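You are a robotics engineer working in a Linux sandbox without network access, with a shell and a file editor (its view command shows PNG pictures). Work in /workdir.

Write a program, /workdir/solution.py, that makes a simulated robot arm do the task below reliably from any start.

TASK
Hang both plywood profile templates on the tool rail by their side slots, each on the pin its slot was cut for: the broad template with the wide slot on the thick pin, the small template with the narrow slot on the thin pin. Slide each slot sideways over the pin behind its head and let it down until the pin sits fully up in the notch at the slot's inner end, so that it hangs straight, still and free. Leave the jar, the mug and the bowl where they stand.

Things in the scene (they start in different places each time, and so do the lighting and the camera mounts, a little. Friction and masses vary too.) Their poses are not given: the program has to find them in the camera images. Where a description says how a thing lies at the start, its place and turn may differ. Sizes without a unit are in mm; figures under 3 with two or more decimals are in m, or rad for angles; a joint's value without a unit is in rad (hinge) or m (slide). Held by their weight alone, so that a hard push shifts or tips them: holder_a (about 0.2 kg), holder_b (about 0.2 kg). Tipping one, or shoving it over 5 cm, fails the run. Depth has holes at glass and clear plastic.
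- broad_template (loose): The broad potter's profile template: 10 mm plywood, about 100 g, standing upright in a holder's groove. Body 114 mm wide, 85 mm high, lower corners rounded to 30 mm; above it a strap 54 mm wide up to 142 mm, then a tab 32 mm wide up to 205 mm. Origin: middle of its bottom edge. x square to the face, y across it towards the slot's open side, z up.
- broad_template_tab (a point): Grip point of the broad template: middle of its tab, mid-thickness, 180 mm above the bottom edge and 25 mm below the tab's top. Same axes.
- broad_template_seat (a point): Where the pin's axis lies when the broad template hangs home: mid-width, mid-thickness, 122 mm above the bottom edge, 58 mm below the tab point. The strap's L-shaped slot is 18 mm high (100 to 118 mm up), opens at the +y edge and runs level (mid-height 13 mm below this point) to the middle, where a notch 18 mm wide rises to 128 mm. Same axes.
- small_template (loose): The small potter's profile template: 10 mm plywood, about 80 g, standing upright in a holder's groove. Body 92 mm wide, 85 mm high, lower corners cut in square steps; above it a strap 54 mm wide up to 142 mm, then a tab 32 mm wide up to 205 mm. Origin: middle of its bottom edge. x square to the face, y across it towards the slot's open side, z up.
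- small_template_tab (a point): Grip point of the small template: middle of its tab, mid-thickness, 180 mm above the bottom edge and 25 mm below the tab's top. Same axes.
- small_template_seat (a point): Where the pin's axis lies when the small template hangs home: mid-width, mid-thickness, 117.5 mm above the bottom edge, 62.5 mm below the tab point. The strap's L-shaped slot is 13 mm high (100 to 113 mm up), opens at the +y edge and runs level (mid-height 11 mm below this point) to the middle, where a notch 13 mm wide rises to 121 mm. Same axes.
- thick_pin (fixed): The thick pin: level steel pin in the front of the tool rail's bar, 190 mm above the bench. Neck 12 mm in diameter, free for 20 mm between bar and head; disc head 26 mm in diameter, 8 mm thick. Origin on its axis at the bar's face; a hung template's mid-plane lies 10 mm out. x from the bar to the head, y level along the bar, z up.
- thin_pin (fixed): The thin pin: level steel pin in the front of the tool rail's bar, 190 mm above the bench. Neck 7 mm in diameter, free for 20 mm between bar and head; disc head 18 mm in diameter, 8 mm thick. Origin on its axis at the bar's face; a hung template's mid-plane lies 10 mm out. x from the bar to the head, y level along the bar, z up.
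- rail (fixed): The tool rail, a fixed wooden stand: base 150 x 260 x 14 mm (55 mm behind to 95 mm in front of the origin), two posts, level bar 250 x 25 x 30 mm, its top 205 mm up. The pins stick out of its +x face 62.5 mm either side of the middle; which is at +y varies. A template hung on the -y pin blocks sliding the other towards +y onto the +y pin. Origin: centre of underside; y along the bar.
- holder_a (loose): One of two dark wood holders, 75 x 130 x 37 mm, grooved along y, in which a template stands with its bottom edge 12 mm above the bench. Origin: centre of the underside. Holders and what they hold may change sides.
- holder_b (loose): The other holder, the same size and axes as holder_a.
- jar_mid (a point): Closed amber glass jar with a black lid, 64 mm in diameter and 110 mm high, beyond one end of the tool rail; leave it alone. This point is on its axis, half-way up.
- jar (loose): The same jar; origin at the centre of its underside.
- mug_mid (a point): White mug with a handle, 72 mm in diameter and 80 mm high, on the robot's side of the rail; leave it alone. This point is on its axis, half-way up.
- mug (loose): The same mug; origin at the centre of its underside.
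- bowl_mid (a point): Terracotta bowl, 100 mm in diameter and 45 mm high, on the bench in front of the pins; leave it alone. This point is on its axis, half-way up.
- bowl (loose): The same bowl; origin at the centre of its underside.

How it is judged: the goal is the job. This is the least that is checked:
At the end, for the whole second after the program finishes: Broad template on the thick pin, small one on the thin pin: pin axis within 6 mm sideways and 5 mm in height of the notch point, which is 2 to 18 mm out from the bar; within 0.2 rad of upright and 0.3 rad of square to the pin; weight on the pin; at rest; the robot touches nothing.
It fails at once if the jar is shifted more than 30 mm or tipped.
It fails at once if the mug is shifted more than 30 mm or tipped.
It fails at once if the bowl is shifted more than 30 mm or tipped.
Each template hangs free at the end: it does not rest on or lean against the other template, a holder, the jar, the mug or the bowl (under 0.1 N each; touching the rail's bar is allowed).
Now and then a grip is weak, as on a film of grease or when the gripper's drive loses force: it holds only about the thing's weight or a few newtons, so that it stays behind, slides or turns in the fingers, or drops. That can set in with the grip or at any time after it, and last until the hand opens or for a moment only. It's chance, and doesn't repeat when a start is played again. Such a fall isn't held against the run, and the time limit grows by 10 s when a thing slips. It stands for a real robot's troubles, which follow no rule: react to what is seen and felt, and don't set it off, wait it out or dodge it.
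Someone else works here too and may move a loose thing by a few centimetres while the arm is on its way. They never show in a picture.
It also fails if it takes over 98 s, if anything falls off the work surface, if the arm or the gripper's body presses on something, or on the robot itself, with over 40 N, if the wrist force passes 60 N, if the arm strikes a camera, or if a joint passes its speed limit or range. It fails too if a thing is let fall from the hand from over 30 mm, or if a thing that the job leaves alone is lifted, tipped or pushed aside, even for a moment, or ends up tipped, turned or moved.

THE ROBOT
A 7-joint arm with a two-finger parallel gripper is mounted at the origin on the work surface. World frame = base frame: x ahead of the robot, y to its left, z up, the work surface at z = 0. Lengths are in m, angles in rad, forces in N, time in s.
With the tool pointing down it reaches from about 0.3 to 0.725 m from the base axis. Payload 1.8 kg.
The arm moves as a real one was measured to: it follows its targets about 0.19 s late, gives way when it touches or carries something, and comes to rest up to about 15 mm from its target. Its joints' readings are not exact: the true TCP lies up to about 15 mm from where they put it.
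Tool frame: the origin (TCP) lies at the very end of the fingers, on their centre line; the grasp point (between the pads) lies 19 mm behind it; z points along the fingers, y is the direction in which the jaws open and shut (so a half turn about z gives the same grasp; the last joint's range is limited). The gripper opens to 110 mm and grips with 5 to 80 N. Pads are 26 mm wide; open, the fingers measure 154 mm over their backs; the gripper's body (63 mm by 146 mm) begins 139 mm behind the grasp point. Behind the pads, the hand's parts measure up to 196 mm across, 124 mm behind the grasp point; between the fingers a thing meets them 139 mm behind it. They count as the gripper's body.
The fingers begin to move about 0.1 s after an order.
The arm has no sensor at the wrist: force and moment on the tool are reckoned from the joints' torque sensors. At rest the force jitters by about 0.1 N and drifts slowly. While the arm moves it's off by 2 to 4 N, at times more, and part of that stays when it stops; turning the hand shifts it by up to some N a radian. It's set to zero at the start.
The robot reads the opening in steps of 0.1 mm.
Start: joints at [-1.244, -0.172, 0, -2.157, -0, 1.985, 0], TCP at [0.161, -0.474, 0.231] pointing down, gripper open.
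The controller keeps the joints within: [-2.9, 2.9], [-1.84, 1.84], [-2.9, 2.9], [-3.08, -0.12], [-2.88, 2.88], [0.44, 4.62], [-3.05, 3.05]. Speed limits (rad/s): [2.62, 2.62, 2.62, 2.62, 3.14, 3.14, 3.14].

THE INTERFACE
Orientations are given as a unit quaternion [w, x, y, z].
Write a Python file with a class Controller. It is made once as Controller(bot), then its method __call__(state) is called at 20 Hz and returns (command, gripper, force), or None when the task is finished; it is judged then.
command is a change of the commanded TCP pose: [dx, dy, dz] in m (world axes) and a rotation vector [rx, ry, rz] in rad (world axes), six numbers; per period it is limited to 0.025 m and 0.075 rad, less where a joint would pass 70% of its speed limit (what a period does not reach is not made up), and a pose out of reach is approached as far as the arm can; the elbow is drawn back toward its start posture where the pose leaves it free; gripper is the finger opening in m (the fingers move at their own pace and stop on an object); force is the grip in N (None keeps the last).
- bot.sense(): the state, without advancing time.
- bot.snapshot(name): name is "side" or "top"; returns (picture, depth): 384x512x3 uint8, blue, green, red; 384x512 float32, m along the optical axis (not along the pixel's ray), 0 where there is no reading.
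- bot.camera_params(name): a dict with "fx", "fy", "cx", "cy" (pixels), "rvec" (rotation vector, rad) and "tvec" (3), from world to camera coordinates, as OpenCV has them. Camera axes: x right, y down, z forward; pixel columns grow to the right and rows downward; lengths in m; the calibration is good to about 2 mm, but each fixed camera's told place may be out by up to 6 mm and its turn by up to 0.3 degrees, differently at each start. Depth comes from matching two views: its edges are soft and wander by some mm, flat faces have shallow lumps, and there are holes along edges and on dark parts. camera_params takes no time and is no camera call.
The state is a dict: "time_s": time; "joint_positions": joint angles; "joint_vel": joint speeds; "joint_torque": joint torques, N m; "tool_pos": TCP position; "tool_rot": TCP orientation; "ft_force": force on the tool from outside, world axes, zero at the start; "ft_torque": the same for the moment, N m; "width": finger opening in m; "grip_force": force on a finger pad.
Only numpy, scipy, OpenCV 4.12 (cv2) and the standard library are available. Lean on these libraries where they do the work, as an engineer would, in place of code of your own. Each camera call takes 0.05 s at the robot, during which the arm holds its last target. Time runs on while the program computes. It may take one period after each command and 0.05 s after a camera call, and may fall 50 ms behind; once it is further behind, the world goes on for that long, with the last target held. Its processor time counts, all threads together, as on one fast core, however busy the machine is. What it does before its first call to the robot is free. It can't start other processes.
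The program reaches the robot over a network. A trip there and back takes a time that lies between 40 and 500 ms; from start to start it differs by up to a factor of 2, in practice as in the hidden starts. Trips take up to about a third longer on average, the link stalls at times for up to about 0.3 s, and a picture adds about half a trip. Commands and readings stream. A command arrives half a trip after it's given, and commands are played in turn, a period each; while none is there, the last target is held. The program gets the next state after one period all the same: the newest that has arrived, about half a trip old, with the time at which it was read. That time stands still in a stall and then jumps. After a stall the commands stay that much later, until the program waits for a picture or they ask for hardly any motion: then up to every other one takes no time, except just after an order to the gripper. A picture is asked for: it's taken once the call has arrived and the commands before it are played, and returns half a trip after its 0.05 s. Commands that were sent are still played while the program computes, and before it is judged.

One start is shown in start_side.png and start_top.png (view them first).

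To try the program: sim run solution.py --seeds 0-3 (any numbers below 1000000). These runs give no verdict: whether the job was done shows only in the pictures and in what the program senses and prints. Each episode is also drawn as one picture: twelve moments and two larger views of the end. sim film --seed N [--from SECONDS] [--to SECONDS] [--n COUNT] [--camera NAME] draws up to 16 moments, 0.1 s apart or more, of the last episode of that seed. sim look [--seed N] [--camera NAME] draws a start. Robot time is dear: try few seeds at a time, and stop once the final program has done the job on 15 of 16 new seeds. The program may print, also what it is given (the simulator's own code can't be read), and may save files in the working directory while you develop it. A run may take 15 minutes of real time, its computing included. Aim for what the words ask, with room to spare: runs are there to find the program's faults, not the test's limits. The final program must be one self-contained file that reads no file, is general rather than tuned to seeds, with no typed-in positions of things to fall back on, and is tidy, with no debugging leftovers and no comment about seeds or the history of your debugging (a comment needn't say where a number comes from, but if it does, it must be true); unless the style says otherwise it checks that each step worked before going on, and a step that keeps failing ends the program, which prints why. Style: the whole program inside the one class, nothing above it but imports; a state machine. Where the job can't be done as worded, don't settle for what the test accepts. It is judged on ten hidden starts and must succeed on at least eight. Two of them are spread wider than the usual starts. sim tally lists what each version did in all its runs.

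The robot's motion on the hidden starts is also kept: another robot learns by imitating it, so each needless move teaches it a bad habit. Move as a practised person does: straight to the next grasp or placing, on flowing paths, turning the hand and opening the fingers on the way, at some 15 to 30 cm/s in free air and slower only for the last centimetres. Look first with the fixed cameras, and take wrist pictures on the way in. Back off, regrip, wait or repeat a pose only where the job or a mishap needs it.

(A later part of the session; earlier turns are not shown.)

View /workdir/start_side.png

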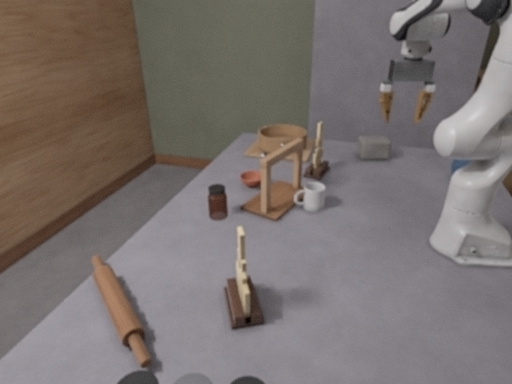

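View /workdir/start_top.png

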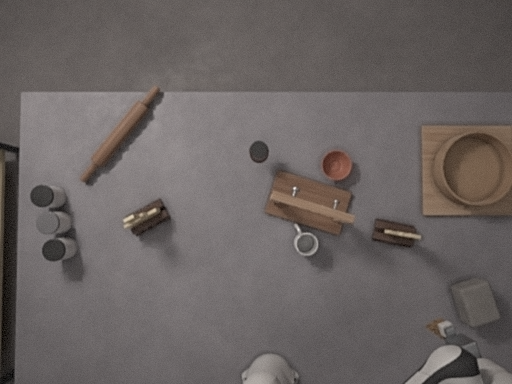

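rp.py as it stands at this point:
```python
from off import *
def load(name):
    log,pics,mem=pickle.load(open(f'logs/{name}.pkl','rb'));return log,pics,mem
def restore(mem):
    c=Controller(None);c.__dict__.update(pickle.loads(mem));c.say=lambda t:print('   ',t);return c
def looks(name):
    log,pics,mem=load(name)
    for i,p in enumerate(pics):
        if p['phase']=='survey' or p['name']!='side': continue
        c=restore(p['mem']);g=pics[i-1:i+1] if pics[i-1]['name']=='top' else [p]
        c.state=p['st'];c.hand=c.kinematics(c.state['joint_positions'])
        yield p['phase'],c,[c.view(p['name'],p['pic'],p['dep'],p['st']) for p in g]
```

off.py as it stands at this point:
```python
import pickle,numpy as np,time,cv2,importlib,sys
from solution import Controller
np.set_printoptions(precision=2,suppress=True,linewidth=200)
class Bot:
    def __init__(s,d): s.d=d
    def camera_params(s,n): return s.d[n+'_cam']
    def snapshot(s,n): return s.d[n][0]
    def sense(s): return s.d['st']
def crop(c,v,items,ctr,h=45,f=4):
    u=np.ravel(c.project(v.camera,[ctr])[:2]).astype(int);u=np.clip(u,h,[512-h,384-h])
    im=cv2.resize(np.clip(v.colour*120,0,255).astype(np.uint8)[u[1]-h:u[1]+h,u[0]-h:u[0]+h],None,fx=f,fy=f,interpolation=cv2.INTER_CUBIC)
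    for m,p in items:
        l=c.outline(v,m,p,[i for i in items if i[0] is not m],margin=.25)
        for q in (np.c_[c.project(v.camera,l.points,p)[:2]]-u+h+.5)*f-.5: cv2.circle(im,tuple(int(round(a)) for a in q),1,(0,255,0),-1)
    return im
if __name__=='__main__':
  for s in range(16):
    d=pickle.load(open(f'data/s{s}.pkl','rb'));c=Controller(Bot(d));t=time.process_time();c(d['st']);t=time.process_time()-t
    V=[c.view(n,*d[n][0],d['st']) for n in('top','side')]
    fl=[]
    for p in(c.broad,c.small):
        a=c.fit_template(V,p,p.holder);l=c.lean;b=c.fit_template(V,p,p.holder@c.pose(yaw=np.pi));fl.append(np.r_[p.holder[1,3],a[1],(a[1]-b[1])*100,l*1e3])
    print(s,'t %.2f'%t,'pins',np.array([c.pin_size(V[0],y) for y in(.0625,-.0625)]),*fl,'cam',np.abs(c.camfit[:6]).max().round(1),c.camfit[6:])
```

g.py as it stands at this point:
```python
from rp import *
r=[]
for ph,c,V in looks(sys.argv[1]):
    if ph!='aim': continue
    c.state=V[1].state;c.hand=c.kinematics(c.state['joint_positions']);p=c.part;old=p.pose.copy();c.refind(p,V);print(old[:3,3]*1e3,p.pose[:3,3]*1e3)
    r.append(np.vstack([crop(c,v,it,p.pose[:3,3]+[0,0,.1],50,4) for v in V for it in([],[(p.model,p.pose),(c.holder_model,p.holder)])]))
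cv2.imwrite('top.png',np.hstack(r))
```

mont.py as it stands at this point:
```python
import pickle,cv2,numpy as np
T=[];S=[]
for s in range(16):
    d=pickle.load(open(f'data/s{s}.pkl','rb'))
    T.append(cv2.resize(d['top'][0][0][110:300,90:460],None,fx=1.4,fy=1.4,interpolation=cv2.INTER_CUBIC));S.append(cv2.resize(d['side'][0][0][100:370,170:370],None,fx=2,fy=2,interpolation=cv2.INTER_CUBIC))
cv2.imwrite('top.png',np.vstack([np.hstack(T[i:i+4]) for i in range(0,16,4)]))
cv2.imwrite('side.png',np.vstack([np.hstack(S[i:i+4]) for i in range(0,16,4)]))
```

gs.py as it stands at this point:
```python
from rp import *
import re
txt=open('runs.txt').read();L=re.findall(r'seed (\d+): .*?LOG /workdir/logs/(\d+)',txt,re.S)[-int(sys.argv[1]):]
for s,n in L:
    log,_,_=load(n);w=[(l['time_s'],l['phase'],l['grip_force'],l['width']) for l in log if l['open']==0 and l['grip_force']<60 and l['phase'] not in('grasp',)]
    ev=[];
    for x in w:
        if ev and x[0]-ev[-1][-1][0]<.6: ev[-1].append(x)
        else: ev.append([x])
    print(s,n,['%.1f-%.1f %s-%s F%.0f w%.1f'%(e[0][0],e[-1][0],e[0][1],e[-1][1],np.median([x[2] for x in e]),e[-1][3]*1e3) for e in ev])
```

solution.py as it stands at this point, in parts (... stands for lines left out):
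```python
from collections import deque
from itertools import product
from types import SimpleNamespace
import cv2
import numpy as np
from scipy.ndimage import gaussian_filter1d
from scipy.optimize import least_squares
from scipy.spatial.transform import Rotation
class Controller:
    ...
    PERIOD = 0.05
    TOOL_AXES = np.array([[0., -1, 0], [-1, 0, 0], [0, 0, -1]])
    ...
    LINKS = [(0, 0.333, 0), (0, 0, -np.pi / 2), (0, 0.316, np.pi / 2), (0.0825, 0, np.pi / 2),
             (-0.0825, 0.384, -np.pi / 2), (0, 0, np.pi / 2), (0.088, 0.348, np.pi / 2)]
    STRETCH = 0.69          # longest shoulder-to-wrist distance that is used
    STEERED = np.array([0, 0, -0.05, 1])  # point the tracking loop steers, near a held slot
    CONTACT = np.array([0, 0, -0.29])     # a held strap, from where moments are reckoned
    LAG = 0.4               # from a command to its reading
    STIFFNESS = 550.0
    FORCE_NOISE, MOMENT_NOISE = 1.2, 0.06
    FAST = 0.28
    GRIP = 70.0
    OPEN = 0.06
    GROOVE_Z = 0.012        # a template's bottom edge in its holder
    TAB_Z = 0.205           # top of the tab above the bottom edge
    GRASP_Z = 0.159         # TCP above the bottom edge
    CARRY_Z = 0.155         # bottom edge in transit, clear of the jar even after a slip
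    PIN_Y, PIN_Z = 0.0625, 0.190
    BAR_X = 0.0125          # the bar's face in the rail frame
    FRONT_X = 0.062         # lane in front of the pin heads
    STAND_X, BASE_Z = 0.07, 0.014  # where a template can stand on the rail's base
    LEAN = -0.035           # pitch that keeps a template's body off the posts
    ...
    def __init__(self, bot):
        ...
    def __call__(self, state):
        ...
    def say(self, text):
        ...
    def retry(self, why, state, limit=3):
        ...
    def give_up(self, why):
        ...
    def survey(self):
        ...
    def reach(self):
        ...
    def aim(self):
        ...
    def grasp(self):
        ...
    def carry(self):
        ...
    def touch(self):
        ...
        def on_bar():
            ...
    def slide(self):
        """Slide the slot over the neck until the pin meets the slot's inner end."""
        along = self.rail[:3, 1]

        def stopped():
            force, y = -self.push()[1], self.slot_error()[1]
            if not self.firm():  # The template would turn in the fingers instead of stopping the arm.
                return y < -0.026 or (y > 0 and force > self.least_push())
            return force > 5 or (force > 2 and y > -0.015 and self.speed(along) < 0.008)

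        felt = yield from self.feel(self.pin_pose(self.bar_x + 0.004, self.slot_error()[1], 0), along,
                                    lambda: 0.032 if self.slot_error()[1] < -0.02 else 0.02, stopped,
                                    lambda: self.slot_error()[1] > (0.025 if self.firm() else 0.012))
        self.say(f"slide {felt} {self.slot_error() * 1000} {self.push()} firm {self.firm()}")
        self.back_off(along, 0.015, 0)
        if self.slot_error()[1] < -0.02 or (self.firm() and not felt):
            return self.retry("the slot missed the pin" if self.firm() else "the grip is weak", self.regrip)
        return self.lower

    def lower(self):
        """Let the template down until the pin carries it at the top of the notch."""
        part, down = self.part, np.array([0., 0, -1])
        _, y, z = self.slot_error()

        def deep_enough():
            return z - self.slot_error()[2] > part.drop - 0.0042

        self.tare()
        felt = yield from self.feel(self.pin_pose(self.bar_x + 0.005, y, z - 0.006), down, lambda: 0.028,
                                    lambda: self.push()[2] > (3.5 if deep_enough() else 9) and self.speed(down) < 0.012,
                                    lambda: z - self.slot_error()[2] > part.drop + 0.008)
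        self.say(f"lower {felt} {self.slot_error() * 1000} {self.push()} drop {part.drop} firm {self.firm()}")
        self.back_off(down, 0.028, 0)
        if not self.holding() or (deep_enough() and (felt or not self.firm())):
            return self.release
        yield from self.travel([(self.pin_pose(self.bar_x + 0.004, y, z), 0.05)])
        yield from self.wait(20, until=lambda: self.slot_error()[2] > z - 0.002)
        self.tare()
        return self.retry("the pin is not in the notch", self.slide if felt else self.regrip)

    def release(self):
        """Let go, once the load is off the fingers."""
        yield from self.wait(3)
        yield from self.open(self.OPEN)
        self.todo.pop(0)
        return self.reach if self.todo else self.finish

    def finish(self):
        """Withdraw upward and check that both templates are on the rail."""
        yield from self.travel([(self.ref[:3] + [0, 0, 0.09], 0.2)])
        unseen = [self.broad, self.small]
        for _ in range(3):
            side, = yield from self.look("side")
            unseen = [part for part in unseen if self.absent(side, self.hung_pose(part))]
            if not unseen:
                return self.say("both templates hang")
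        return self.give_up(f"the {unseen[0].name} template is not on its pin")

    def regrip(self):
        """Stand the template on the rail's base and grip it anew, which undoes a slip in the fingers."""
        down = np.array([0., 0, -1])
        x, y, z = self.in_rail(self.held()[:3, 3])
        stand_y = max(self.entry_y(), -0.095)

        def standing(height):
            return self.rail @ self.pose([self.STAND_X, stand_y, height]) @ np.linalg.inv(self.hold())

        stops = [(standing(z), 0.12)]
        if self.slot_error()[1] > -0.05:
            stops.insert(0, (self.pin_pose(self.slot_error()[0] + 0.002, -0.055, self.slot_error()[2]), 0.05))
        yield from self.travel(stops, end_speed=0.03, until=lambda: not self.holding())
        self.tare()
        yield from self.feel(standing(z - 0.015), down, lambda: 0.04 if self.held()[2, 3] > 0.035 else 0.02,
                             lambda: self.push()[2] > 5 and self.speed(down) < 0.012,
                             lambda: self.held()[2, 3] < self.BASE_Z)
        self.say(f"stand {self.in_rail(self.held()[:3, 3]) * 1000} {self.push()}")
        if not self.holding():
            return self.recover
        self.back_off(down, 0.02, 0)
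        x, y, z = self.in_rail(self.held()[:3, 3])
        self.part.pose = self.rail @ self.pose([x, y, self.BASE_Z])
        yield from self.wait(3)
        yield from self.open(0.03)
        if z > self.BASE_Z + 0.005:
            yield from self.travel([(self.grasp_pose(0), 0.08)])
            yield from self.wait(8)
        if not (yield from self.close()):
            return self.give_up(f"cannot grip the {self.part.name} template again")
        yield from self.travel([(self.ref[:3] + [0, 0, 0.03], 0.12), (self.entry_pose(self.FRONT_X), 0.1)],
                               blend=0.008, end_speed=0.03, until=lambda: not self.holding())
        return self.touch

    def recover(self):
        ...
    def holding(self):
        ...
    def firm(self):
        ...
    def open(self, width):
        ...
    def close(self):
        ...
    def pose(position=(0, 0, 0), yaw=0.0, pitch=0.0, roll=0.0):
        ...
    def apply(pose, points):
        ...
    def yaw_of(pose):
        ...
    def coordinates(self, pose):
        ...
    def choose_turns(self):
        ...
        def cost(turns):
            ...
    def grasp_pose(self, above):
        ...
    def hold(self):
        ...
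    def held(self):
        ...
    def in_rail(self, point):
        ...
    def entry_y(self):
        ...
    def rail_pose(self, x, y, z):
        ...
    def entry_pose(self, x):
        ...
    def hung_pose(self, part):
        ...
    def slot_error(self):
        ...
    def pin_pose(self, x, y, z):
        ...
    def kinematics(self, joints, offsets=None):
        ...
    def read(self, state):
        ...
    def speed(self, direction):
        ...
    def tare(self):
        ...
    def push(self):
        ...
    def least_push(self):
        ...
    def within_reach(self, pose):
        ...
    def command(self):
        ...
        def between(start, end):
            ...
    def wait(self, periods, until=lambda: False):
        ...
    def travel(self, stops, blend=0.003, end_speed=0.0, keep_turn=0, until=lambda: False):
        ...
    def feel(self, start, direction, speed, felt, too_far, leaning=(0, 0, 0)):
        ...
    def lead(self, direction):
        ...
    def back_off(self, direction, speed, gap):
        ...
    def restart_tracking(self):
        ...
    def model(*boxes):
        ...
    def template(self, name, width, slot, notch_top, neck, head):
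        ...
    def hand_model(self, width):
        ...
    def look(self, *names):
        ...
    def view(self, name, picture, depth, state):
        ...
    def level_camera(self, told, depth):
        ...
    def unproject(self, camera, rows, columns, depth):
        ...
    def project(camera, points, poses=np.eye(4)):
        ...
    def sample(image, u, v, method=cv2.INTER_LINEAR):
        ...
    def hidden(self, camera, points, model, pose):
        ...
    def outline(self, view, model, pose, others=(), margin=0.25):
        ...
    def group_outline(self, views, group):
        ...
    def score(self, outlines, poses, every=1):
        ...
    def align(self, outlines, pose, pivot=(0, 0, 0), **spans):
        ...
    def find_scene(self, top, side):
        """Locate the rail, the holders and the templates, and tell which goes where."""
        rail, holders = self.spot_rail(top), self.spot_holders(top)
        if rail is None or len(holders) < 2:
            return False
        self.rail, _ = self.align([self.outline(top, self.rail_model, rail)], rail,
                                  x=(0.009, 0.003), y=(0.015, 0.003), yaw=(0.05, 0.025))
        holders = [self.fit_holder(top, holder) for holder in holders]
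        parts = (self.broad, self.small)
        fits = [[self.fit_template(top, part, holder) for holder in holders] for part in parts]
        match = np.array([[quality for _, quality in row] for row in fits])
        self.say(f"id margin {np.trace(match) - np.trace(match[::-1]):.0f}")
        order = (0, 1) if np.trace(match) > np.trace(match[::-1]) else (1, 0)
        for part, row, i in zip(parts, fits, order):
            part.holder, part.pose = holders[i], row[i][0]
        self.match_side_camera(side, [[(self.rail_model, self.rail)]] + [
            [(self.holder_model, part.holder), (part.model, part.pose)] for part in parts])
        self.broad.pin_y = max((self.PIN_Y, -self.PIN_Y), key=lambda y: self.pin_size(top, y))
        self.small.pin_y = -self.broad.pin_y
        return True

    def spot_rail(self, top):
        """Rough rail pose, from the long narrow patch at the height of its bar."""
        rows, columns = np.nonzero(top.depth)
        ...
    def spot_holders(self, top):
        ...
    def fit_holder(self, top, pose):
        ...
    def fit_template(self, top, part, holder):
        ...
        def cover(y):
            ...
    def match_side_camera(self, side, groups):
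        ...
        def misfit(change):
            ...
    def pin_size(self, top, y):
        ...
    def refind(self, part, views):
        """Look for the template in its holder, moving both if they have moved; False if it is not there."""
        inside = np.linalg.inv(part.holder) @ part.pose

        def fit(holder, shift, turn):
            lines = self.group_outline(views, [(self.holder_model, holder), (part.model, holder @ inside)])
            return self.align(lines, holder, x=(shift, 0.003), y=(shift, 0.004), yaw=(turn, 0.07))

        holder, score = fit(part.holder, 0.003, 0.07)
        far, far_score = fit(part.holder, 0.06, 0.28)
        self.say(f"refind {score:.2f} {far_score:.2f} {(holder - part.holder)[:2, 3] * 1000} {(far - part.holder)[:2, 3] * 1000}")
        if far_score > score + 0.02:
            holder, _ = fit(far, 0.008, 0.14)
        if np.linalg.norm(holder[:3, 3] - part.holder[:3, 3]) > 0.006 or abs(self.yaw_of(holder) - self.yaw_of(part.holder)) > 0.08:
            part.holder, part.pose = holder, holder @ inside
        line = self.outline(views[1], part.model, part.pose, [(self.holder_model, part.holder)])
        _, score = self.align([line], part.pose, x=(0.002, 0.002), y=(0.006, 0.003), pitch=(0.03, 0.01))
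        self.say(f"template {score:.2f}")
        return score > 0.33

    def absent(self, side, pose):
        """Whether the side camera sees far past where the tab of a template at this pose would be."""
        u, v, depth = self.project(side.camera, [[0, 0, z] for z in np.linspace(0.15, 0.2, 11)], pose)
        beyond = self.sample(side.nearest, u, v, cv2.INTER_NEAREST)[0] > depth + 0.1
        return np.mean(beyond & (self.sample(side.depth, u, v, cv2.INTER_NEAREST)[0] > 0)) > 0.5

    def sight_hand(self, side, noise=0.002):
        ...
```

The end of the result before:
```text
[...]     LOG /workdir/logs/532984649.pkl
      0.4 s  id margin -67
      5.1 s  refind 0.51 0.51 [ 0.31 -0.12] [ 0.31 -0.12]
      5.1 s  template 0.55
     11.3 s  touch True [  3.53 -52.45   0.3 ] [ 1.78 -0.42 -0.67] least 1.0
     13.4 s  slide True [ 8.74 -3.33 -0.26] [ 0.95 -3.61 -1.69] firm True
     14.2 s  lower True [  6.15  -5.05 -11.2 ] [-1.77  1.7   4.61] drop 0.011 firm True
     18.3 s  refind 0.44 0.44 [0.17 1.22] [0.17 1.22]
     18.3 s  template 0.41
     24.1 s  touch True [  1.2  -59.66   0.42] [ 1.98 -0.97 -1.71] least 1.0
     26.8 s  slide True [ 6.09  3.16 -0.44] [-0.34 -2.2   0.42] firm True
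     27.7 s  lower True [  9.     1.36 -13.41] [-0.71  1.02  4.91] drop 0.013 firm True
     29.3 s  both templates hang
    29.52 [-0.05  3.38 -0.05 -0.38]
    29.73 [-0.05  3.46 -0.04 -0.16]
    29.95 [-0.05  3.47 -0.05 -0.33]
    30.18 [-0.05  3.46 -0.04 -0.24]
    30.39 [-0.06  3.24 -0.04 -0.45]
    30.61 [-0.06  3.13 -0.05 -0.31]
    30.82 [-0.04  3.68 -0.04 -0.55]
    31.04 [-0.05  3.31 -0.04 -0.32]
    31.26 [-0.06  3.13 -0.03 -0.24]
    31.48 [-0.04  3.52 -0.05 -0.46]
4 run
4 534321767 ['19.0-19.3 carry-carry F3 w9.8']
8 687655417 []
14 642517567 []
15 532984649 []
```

```bash
cd /workdir; cat > sw.py <<'E'
from rp import *
import warnings;warnings.simplefilter('ignore')
rows=[]
for n in sys.argv[1:]:
    L=list(looks(n));F=[(c,V[-1]) for ph,c,V in L if ph=='finish'];c=F[0][0]
    ims=[crop(c,v,[],c.rail[:3,3]+[.02,0,.17],45,3) for _,v in F]
    top=[V[0] for ph,_,V in L if ph=='aim'][-1];p=max((c.broad,c.small),key=lambda p:p.pin_y)
    rows.append(np.hstack([crop(c,top,[],c.hung_pose(p)[:3,3]+[0,0,.15],27,5),crop(c,top,[(p.model,c.hung_pose(p)),(c.rail_model,c.rail)],c.hung_pose(p)[:3,3]+[0,0,.15],27,5),ims[-1]]+[np.clip(128+4*cv2.GaussianBlur(ims[k].astype(float)-ims[-1],(0,0),2),0,255).astype(np.uint8) for k in(0,1,2,4)]))
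cv2.imwrite('top.png',np.vstack(rows))
E
python3 sw.py 534321767 687655417 642517567 532984649
cat > idt.py <<'E'
from off import *
import io,contextlib,warnings;warnings.simplefilter('ignore')
np.set_printoptions(precision=0,floatmode='fixed',sign=' ')
for s in range(16):
    d=pickle.load(open(f'data/s{s}.pkl','rb'));c=Controller(Bot(d))
    with contextlib.redirect_stdout(io.StringIO()): c(d['st'])
    V=[c.view(n,*d[n][0],d['st']) for n in('top','side')];o=[]
    for H in(c.broad.holder,c.small.holder):
        a=[]
        for p in(c.broad,c.small):
            pose,q=c.fit_template(V[0],p,H);L=[c.outline(v,p.model,pose,[(c.holder_model,H)]) for v in V]
            et=c.score(L[:1],pose[None])[0];es=c.align(L[1:],pose,x=(.001,.001),y=(.002,.002))[1]
            a.append([q-300*et,1000*et,1000*es])
        o.append(np.subtract(*a))
    print(s,*o,o[0]-o[1])
E
python3 idt.py
```

View /workdir/top.png

```text
0 [ 16.  26.  21.] [-23. -46. -32.] [ 39.  71.  54.]
1 [ 3. 12. -1.] [-12. -25. -11.] [ 15.  37.  11.]
2 [ 13.   6.  30.] [-16. -16. -12.] [ 29.  22.  42.]
3 [  7.  35.   0.] [-30. -63. -13.] [ 37.  98.  13.]
4 [ 16.  22.   3.] [-29. -55. -31.] [ 45.  76.  34.]
5 [ 16.   9.  16.] [-14. -25.  -5.] [ 31.  34.  21.]
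6 [  0. -11.  35.] [-38. -75. -21.] [ 38.  64.  56.]
7 [19.  6. -5.] [-25. -40. -18.] [ 44.  46.  14.]
8 [ -0. -18.  42.] [-15. -16.  -9.] [14. -2. 51.]
9 [14. 32. -6.] [-33. -53.   3.] [48. 86. -9.]
10 [  8.   6.  31.] [-23. -79. -18.] [ 32.  85.  49.]
11 [  4. -11.   7.] [-24. -35. -33.] [ 27.  24.  40.]
12 [ 18.  25.  24.] [-23. -62. -33.] [ 41.  87.  57.]
13 [  8.  12.   1.] [-28. -27.  -7.] [ 37.  38.   8.]
14 [ -6.   3. -17.] [-27. -30.  -6.] [ 21.  34. -11.]
15 [ 17.  56.   8.] [-21. -40. -16.] [ 38.  95.  24.]
```

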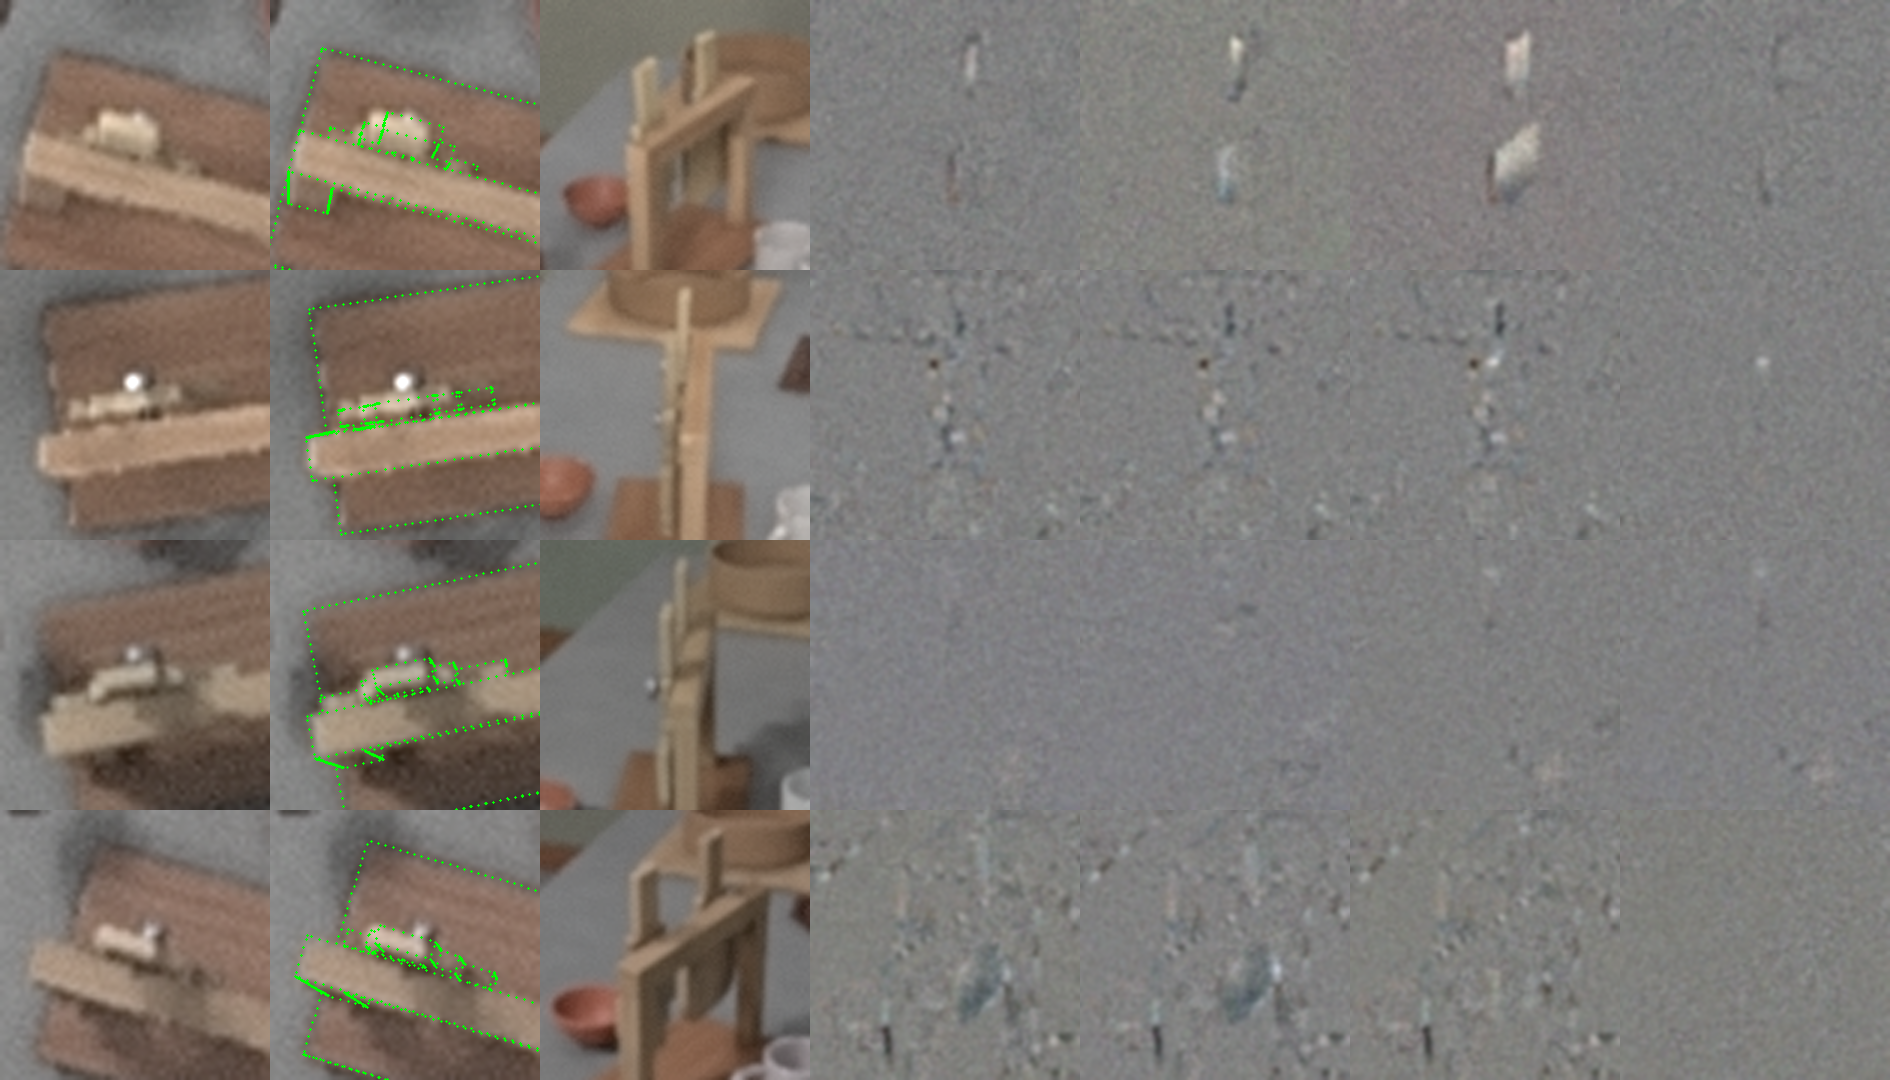

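```bash
cd /workdir; python3 - <<'E'
s=open('solution.py').read()
a=s.index("        parts = (self.broad, self.small)\n");b=s.index("        self.broad.pin_y = max(")
s=s[:a]+'''        parts = (self.broad, self.small)
        fits = [[self.fit_template(top, part, holder) for holder in holders] for part in parts]
        match = np.array([[quality for _, quality in row] for row in fits])

        def assign():
            for part, row, i in zip(parts, fits, (0, 1) if np.trace(match) > np.trace(match[::-1]) else (1, 0)):
                part.holder, part.pose = holders[i], row[i][0]

        assign()
        self.match_side_camera(side, [[(self.rail_model, self.rail)]] + [
            [(self.holder_model, part.holder), (part.model, part.pose)] for part in parts])
        match += [[300 * self.side_score(side, part.model, pose, holder) for (pose, _), holder in zip(row, holders)]
                  for part, row in zip(parts, fits)]
        self.say(f"id margin {np.trace(match) - np.trace(match[::-1]):.0f}")
        assign()
'''+s[b:]
a=s.index("        line = self.outline(views[1], part.model");b=s.index("    def absent")
s=s[:a]+'''        self.say(f"template {self.side_score(views[1], part.model, part.pose, part.holder):.2f}")
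        return self.side_score(views[1], part.model, part.pose, part.holder) > 0.32

    def side_score(self, side, model, pose, holder):
        """How well the side picture shows a template at about this pose in its holder."""
        line = self.outline(side, model, pose, [(self.holder_model, holder)])
        return self.align([line], pose, x=(0.001, 0.001), y=(0.002, 0.002), pitch=(0.02, 0.01))[1]

    def stirring(self, before, after, part):
        """How much two side pictures differ along the edges of a hung template."""
        pose = self.hung_pose(part)
        line = self.outline(after, part.model, pose, [(self.rail_model, self.rail)])
        u, v, _ = self.project(after.camera, line.points, pose)
        change = cv2.GaussianBlur((after.colour - before.colour).mean(2), (0, 0), 1.2)
        change = self.sample(change, u, v)
        return np.percentile(np.abs(change - np.median(change)), 90)

'''+s[b:]
s=s.replace("self.back_off(along, 0.015, 0)","self.back_off(along, 0.017, 0)").replace("self.bar_x + 0.005, y, z - 0.006","self.bar_x + 0.005, y - 0.0015, z - 0.006")
open('solution.py','w').write(s)
E
python3 off.py 2>/dev/null | head -0; cat > st.py <<'E'
from rp import *
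import warnings;warnings.simplefilter('ignore')
np.set_printoptions(precision=0,floatmode='fixed',sign=' ')
for n in sys.argv[1:]:
    F=[(c,V[-1]) for ph,c,V in looks(n) if ph=='finish'];c=F[0][0]
    for p in sorted((c.broad,c.small),key=lambda p:p.pin_y): print(n,p.pin_y,np.array([c.stirring(a[1],b[1],p) for a,b in zip(F,F[1:])])*1e3)
E
python3 st.py 534321767 687655417 642517567 532984649; python3 - <<'E' 2>/dev/null | grep -v hand | xargs
from off import *
for s in range(16):
    d=pickle.load(open(f'data/s{s}.pkl','rb'));c=Controller(Bot(d));c(d['st'])
E
```

```text
534321767 -0.0625 [ 70.  93.  92.  43.  26.  26.  27.  10.   7.   7.]
534321767 0.0625 [  8.   9.  11.   7.  10.   8.   7.   6.   4.   6.]
687655417 -0.0625 [ 14.  46.  70.  39.  40.  34.  12.   7.   5.   6.]
687655417 0.0625 [ 16.  10.  30.  17.  25.  20.   9.   8.   6.   5.]
642517567 -0.0625 [ 19.  27.  26.  30.  21.  14.   7.   6.   6.   5.]
642517567 0.0625 [ 6.  5.  5.  7.  6.  4.  6.  5.  5.  5.]
532984649 -0.0625 [ 25.  46.   8.  18.   8.   6.   7.   5.   5.   7.]
532984649 0.0625 [  8.   8.   6.  28.   6.   5.   5.   6.   7.   5.]
0.0 s id margin 77 0.0 s id margin 28 0.0 s id margin 47 0.0 s id margin 73 0.0 s id margin 78 0.0 s id margin 47 0.0 s id margin -74 0.0 s id margin 62 0.0 s id margin -26 0.0 s id margin -73 0.0 s id margin -67 0.0 s id margin 46 0.0 s id margin 87 0.0 s id margin -50 0.0 s id margin -29 0.0 s id margin -71
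```

```bash
cd /workdir; python3 - <<'E'
s=open('solution.py').read()
a=s.index("    def finish(self)");b=s.index("    def regrip(self)")
s=s[:a]+'''    def finish(self):
        """Withdraw upward, and watch until both templates are seen on the rail and still."""
        yield from self.travel([(self.ref[:3] + [0, 0, 0.09], 0.2)])
        parts = unseen = (self.broad, self.small)
        before, quiet = None, 0
        for _ in range(20):
            side, = yield from self.look("side")
            unseen = [part for part in unseen if self.absent(side, self.hung_pose(part))]
            still = before is not None and all(self.stirring(before, side, part) < 0.014 for part in parts)
            before, quiet = side, quiet + 1 if still else 0
            if quiet >= 3:
                break
        if unseen:
            return self.give_up(f"the {unseen[0].name} template is not on its pin")
        return self.say("both templates hang" + (" still" if quiet >= 3 else ", but were not seen to come to rest"))

'''+s[b:]
open('solution.py','w').write(s)
E
cat > cl.py <<'E'
from rp import *
import re
np.set_printoptions(precision=0,floatmode='fixed',sign=' ')
txt=open('runs.txt').read();L=re.findall(r'seed (\d+): .*?LOG /workdir/logs/(\d+)',txt,re.S)[-int(sys.argv[1]):]
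def dist(P,B): return np.linalg.norm(np.maximum(np.maximum(B[:,:,0]-P[:,None],P[:,None]-B[:,:,1]),0),axis=2).min()
for s,n in L:
    log,pics,mem=load(n);c=restore(mem);order=sorted((c.broad,c.small),key=lambda p:-p.pin_y);inv=np.linalg.inv(c.rail)
    pins=np.array([[[.0125,.0405],[p.pin_y-p.head/2,p.pin_y+p.head/2],[.19-p.head/2,.19+p.head/2]] for p in order])
    hung=order[0].model.boxes+c.in_rail(c.hung_pose(order[0])[:3,3])[:,None];jar=np.array([[[.055,.17],[.15,.24],[0,.11]]])
    k=0;o={};prev='';
    for l in log:
        if prev=='release' and l['phase']!='release': k+=1
        prev=l['phase']
        def put(key,v): o[key]=min(o.get(key,9),v)
        if l['phase']=='carry' or l['phase']=='touch' and c.in_rail(l['hand'][:3,3])[0]>.055:
            p=order[k];P=c.apply(inv@l['hand']@c.pose([0,0,-.159],p.turn),p.model.points)
            put('rail%d'%k,dist(P,c.rail_model.boxes));put('pins%d'%k,dist(P,pins));put('jar%d'%k,dist(P,jar))
            if k: put('hung',dist(P,hung))
        if l['phase'] in('reach','finish') and k==1:
            put('fing',dist(c.apply(inv@l['hand'],[[x,y,0] for x in(-.03,.03) for y in(-.013,0,.013)]),hung[-1:]))
    print(s,{a:round(b*1e3) for a,b in o.items()},'q4max %.2f q7 %.2f'%(max(l['joint_positions'][3] for l in log),max(abs(l['joint_positions'][6]) for l in log)))
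E
python3 cl.py 12; python3 -W error - <<'E' 2>&1 | tail -8
from off import *
for s in range(16):
    d=pickle.load(open(f'data/s{s}.pkl','rb'));c=Controller(Bot(d));c.say=lambda t:0;c(d['st'])
E
```

```bash
cd /workdir; cat > fault.py <<'E'

class Controller(Controller):
    done=()
    def once(s,k):
        if k in s.done: return False
        s.done+=(k,);return True
    def reach(s):
        p=s.todo[0]
        if s.once('mv'+p.name):
            d=s.pose([.03,-.025,0] if len(s.todo)==2 else [-.02,.04,0],.15);i=np.linalg.inv(p.holder)@p.pose;s.true=p.pose.copy();p.holder=p.holder@d;p.pose=p.holder@i
        return (yield from super().reach())
    def grasp(s):
        print('refound error',(np.linalg.inv(s.true)@s.part.pose)[[0,1,1],[3,3,0]]*1e3)
        return (yield from super().grasp())
    def carry(s):
        if len(s.todo)==2 and s.once('behind'):
            g=super().carry()
            s.opening=.02
            return (yield from g)
        if len(s.todo)==1 and s.once('slid'):
            s.part.pose=s.part.pose@s.pose([0,0,.009])
        return (yield from super().carry())
E
cat solution.py wrap.py fault.py > dev.py; sim run dev.py --seeds 16-18 | tee -a runs.txt | grep -v 'hand 0'; python3 gs.py 3
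```

```text
4 {'rail0': 38, 'pins0': 17, 'jar0': 90, 'fing': 16, 'rail1': 39, 'pins1': 17, 'jar1': 37, 'hung': 43} q4max -0.96 q7 1.93
5 {'rail0': 40, 'pins0': 20, 'jar0': 36, 'fing': 19, 'rail1': 39, 'pins1': 19, 'jar1': 214, 'hung': 75} q4max -1.02 q7 2.35
8 {'rail0': 37, 'pins0': 11, 'jar0': 118, 'fing': 13, 'rail1': 39, 'pins1': 14, 'jar1': 39, 'hung': 38} q4max -1.61 q7 2.03
9 {'rail0': 38, 'pins0': 21, 'jar0': 38, 'fing': 22, 'rail1': 39, 'pins1': 19, 'jar1': 209, 'hung': 81} q4max -1.10 q7 2.35
10 {'rail0': 38, 'pins0': 13, 'jar0': 90, 'fing': 12, 'rail1': 41, 'pins1': 16, 'jar1': 33, 'hung': 42} q4max -1.00 q7 2.18
11 {'rail0': 38, 'pins0': 21, 'jar0': 37, 'fing': 11, 'rail1': 39, 'pins1': 13, 'jar1': 217, 'hung': 87} q4max -1.33 q7 2.08
12 {'rail0': 39, 'pins0': 20, 'jar0': 37, 'fing': 19, 'rail1': 36, 'pins1': 16, 'jar1': 204, 'hung': 76} q4max -1.01 q7 2.03
13 {'rail0': 39, 'pins0': 19, 'jar0': 31, 'fing': 15, 'rail1': 44, 'pins1': 20, 'jar1': 222, 'hung': 84} q4max -1.62 q7 2.43
4 {'rail0': 38, 'pins0': 17, 'jar0': 90, 'fing': 16, 'rail1': 39, 'pins1': 17, 'jar1': 37, 'hung': 42} q4max -0.96 q7 1.93
8 {'rail0': 37, 'pins0': 12, 'jar0': 111, 'fing': 12, 'rail1': 39, 'pins1': 13, 'jar1': 39, 'hung': 36} q4max -1.60 q7 2.03
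14 {'rail0': 38, 'pins0': 14, 'jar0': 97, 'fing': 15, 'rail1': 38, 'pins1': 12, 'jar1': 36, 'hung': 34} q4max -1.09 q7 1.75
15 {'rail0': 40, 'pins0': 19, 'jar0': 36, 'fing': 16, 'rail1': 34, 'pins1': 6, 'jar1': 217, 'hung': 86} q4max -1.04 q7 1.52
Exception ignored in: <_io.FileIO name='data/s14.pkl' mode='rb' closefd=True>
Traceback (most recent call last):
  File "<stdin>", line 3, in <module>
ResourceWarning: unclosed file <_io.BufferedReader name='data/s14.pkl'>
Exception ignored in: <_io.FileIO name='data/s15.pkl' mode='rb' closefd=True>
Traceback (most recent call last):
  File "<stdin>", line 3, in <module>
ResourceWarning: unclosed file <_io.BufferedReader name='data/s15.pkl'>
```

```text
seed 16: ran (42.32 s, 0.58 s of it while the program computed)
  peaks (forces smoothed over 0.04 s; joint_speed as a share of its limit): {'wrist_N': 8.89, 'joint_speed': 0.38}
  printed:
    LOG /workdir/logs/578039660.pkl
      0.4 s  id margin 60
      2.6 s  refind 0.33 0.46 [-6.05 -4.54] [-10.91  35.23]
      2.6 s  template 0.44
      2.6 s  small template has moved by 37 mm
    refound error [ 0.75 -2.02  9.17]
      5.8 s  refind 0.44 0.45 [-7.16  2.16] [-8.77  4.37]
      5.8 s  template 0.44
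      5.8 s  small template: left behind in its holder
      7.1 s  refind 0.46 0.46 [-0.68  3.22] [-0.68  3.22]
      7.1 s  template 0.44
    refound error [-6.38 -4.26 81.37]
     12.8 s  touch True [  9.   -55.44   1.35] [ 2.13 -1.31 -0.04] least 1.1
     14.9 s  slide True [15.35 -2.29 -0.46] [-0.33 -2.04  0.43] firm True
     15.7 s  lower True [ 15.66  -3.78 -11.26] [-2.15  1.13  5.02] drop 0.011 firm True
     18.9 s  refind 0.27 0.53 [11.31 -3.75] [ 36.09 -27.75]
     18.9 s  template 0.50
     18.9 s  broad template has moved by 46 mm
    refound error [-0.25 -0.53 10.  ]
     26.2 s  touch True [  2.66 -56.98   0.79] [ 2.75 -0.46 -0.56] least 1.1
     27.4 s  slide True [  9.47 -37.08  -0.57] [-2.2  -5.33  2.71] firm True
     27.4 s  broad template: the slot missed the pin
     30.0 s  stand [ 69.96 -95.95  25.35] [-0.42 -0.24  5.03]
     34.2 s  touch True [  2.14 -57.71   1.67] [3.89 1.   0.64] least 1.1
     36.8 s  slide True [ 9.63 -1.1   2.24] [ 0.03 -2.88  1.59] firm True
     37.8 s  lower True [  3.66  -2.06 -13.36] [0.4  1.62 4.38] drop 0.013 firm True
     41.0 s  both templates hang still
seed 17: ran (45.42 s, 0.59 s of it while the program computed)
  peaks (forces smoothed over 0.04 s; joint_speed as a share of its limit): {'wrist_N': 9.08, 'joint_speed': 0.36}
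  printed:
    LOG /workdir/logs/641102211.pkl
      0.5 s  id margin 74
      4.8 s  refind 0.27 0.37 [-6.67  2.64] [-15.77  35.54]
      4.8 s  template 0.39
      4.8 s  small template has moved by 40 mm
    refound error [-0.22  0.91 10.  ]
      8.0 s  refind 0.37 0.37 [-6.37  3.25] [-6.96  3.82]
      8.0 s  template 0.39
      8.0 s  small template: left behind in its holder
      9.4 s  refind 0.39 0.39 [-2.32 -0.66] [-2.32 -0.66]
      9.4 s  template 0.39
    refound error [ -7.37   1.09 -10.61]
     15.8 s  touch True [  4.71 -52.64   0.76] [1.01 0.15 0.57] least 1.0
     18.0 s  slide True [10.4  -7.23  0.05] [ 0.33 -2.9   0.03] firm True
     18.8 s  lower True [ 11.59  -7.87 -11.03] [-1.54  1.84  5.76] drop 0.011 firm True
     22.8 s  refind 0.22 0.41 [11.64 -2.57] [ 37.49 -21.29]
     22.8 s  template 0.42
     22.8 s  broad template has moved by 43 mm
    refound error [ 0.45  1.85 -4.31]
     28.9 s  touch True [  3.07 -60.26   1.48] [ 1.56 -0.24 -0.8 ] least 1.0
     30.4 s  slide True [  7.46 -33.82  -0.78] [-1.85 -5.55  1.2 ] firm True
     30.4 s  broad template: the slot missed the pin
     33.1 s  stand [ 68.91 -97.17  22.7 ] [-0.7   0.83  5.49]
     37.2 s  touch True [  2.82 -58.44   1.01] [ 3.32 -0.02 -0.97] least 1.0
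     40.0 s  slide True [10.69  1.17 -1.15] [-0.18 -2.82  0.56] firm True
     40.9 s  lower True [  4.31   0.24 -13.46] [-1.64  2.64  6.29] drop 0.013 firm True
     44.0 s  both templates hang still
seed 18: ran (44.37 s, 0.57 s of it while the program computed)
  peaks (forces smoothed over 0.04 s; joint_speed as a share of its limit): {'wrist_N': 9.12, 'joint_speed': 0.34}
  printed:
    LOG /workdir/logs/548999877.pkl
      0.5 s  id margin 109
      3.5 s  refind 0.27 0.45 [-7.54 -1.04] [-39.2   19.36]
      3.5 s  template 0.48
      3.5 s  broad template has moved by 37 mm
    refound error [ 0.58 -2.95  2.34]
      6.6 s  refind 0.47 0.47 [-0.4  1.6] [-0.4  1.6]
      6.6 s  template 0.48
      6.6 s  broad template: left behind in its holder
      7.9 s  refind 0.47 0.47 [0.04 0.35] [0.04 0.35]
      7.9 s  template 0.48
    refound error [ 0.58 -2.95  2.34]
     14.6 s  touch True [  9.83 -61.68   1.06] [ 2.01 -0.43  0.41] least 1.0
     17.8 s  slide True [14.15  6.41 -0.06] [ 0.73 -2.1   2.21] firm True
     18.7 s  lower True [ 13.93   5.64 -13.11] [-1.89  0.87  5.08] drop 0.013 firm True
     21.8 s  refind 0.31 0.50 [ 2.69 -4.47] [ 27.24 -36.33]
     21.8 s  template 0.49
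     21.8 s  small template has moved by 45 mm
    refound error [ 0.62 -0.45 -1.49]
     28.4 s  touch True [  5.75 -50.58   0.63] [1.91 0.68 0.09] least 1.0
     29.6 s  slide True [ 12.62 -32.06  -1.26] [ 0.33 -5.65  1.93] firm True
     29.6 s  small template: the slot missed the pin
     32.4 s  stand [ 70.24 -96.24  22.72] [-0.38  0.46  5.09]
     36.1 s  touch True [  6.13 -54.85  -1.7 ] [ 1.63  0.16 -0.79] least 1.0
     38.6 s  slide True [9.12 0.33 0.03] [-0.37 -2.6  -1.08] firm True
     39.5 s  lower True [  8.88  -2.21 -11.44] [-1.59  1.38  4.38] drop 0.011 firm True
     42.9 s  both templates hang still
seed 16 drawn, picture: /workdir/pics/film_41_16.png
seed 17 drawn, picture: /workdir/pics/film_41_17.png
seed 18 drawn, picture: /workdir/pics/film_41_18.png
3 run
16 578039660 ['21.2-21.5 carry-carry F7 w8.4', '31.0-31.3 regrip-regrip F0 w11.1']
17 641102211 ['34.1-34.5 regrip-regrip F0 w9.4']
18 548999877 ['33.4-33.7 regrip-regrip F0 w9.4']
```

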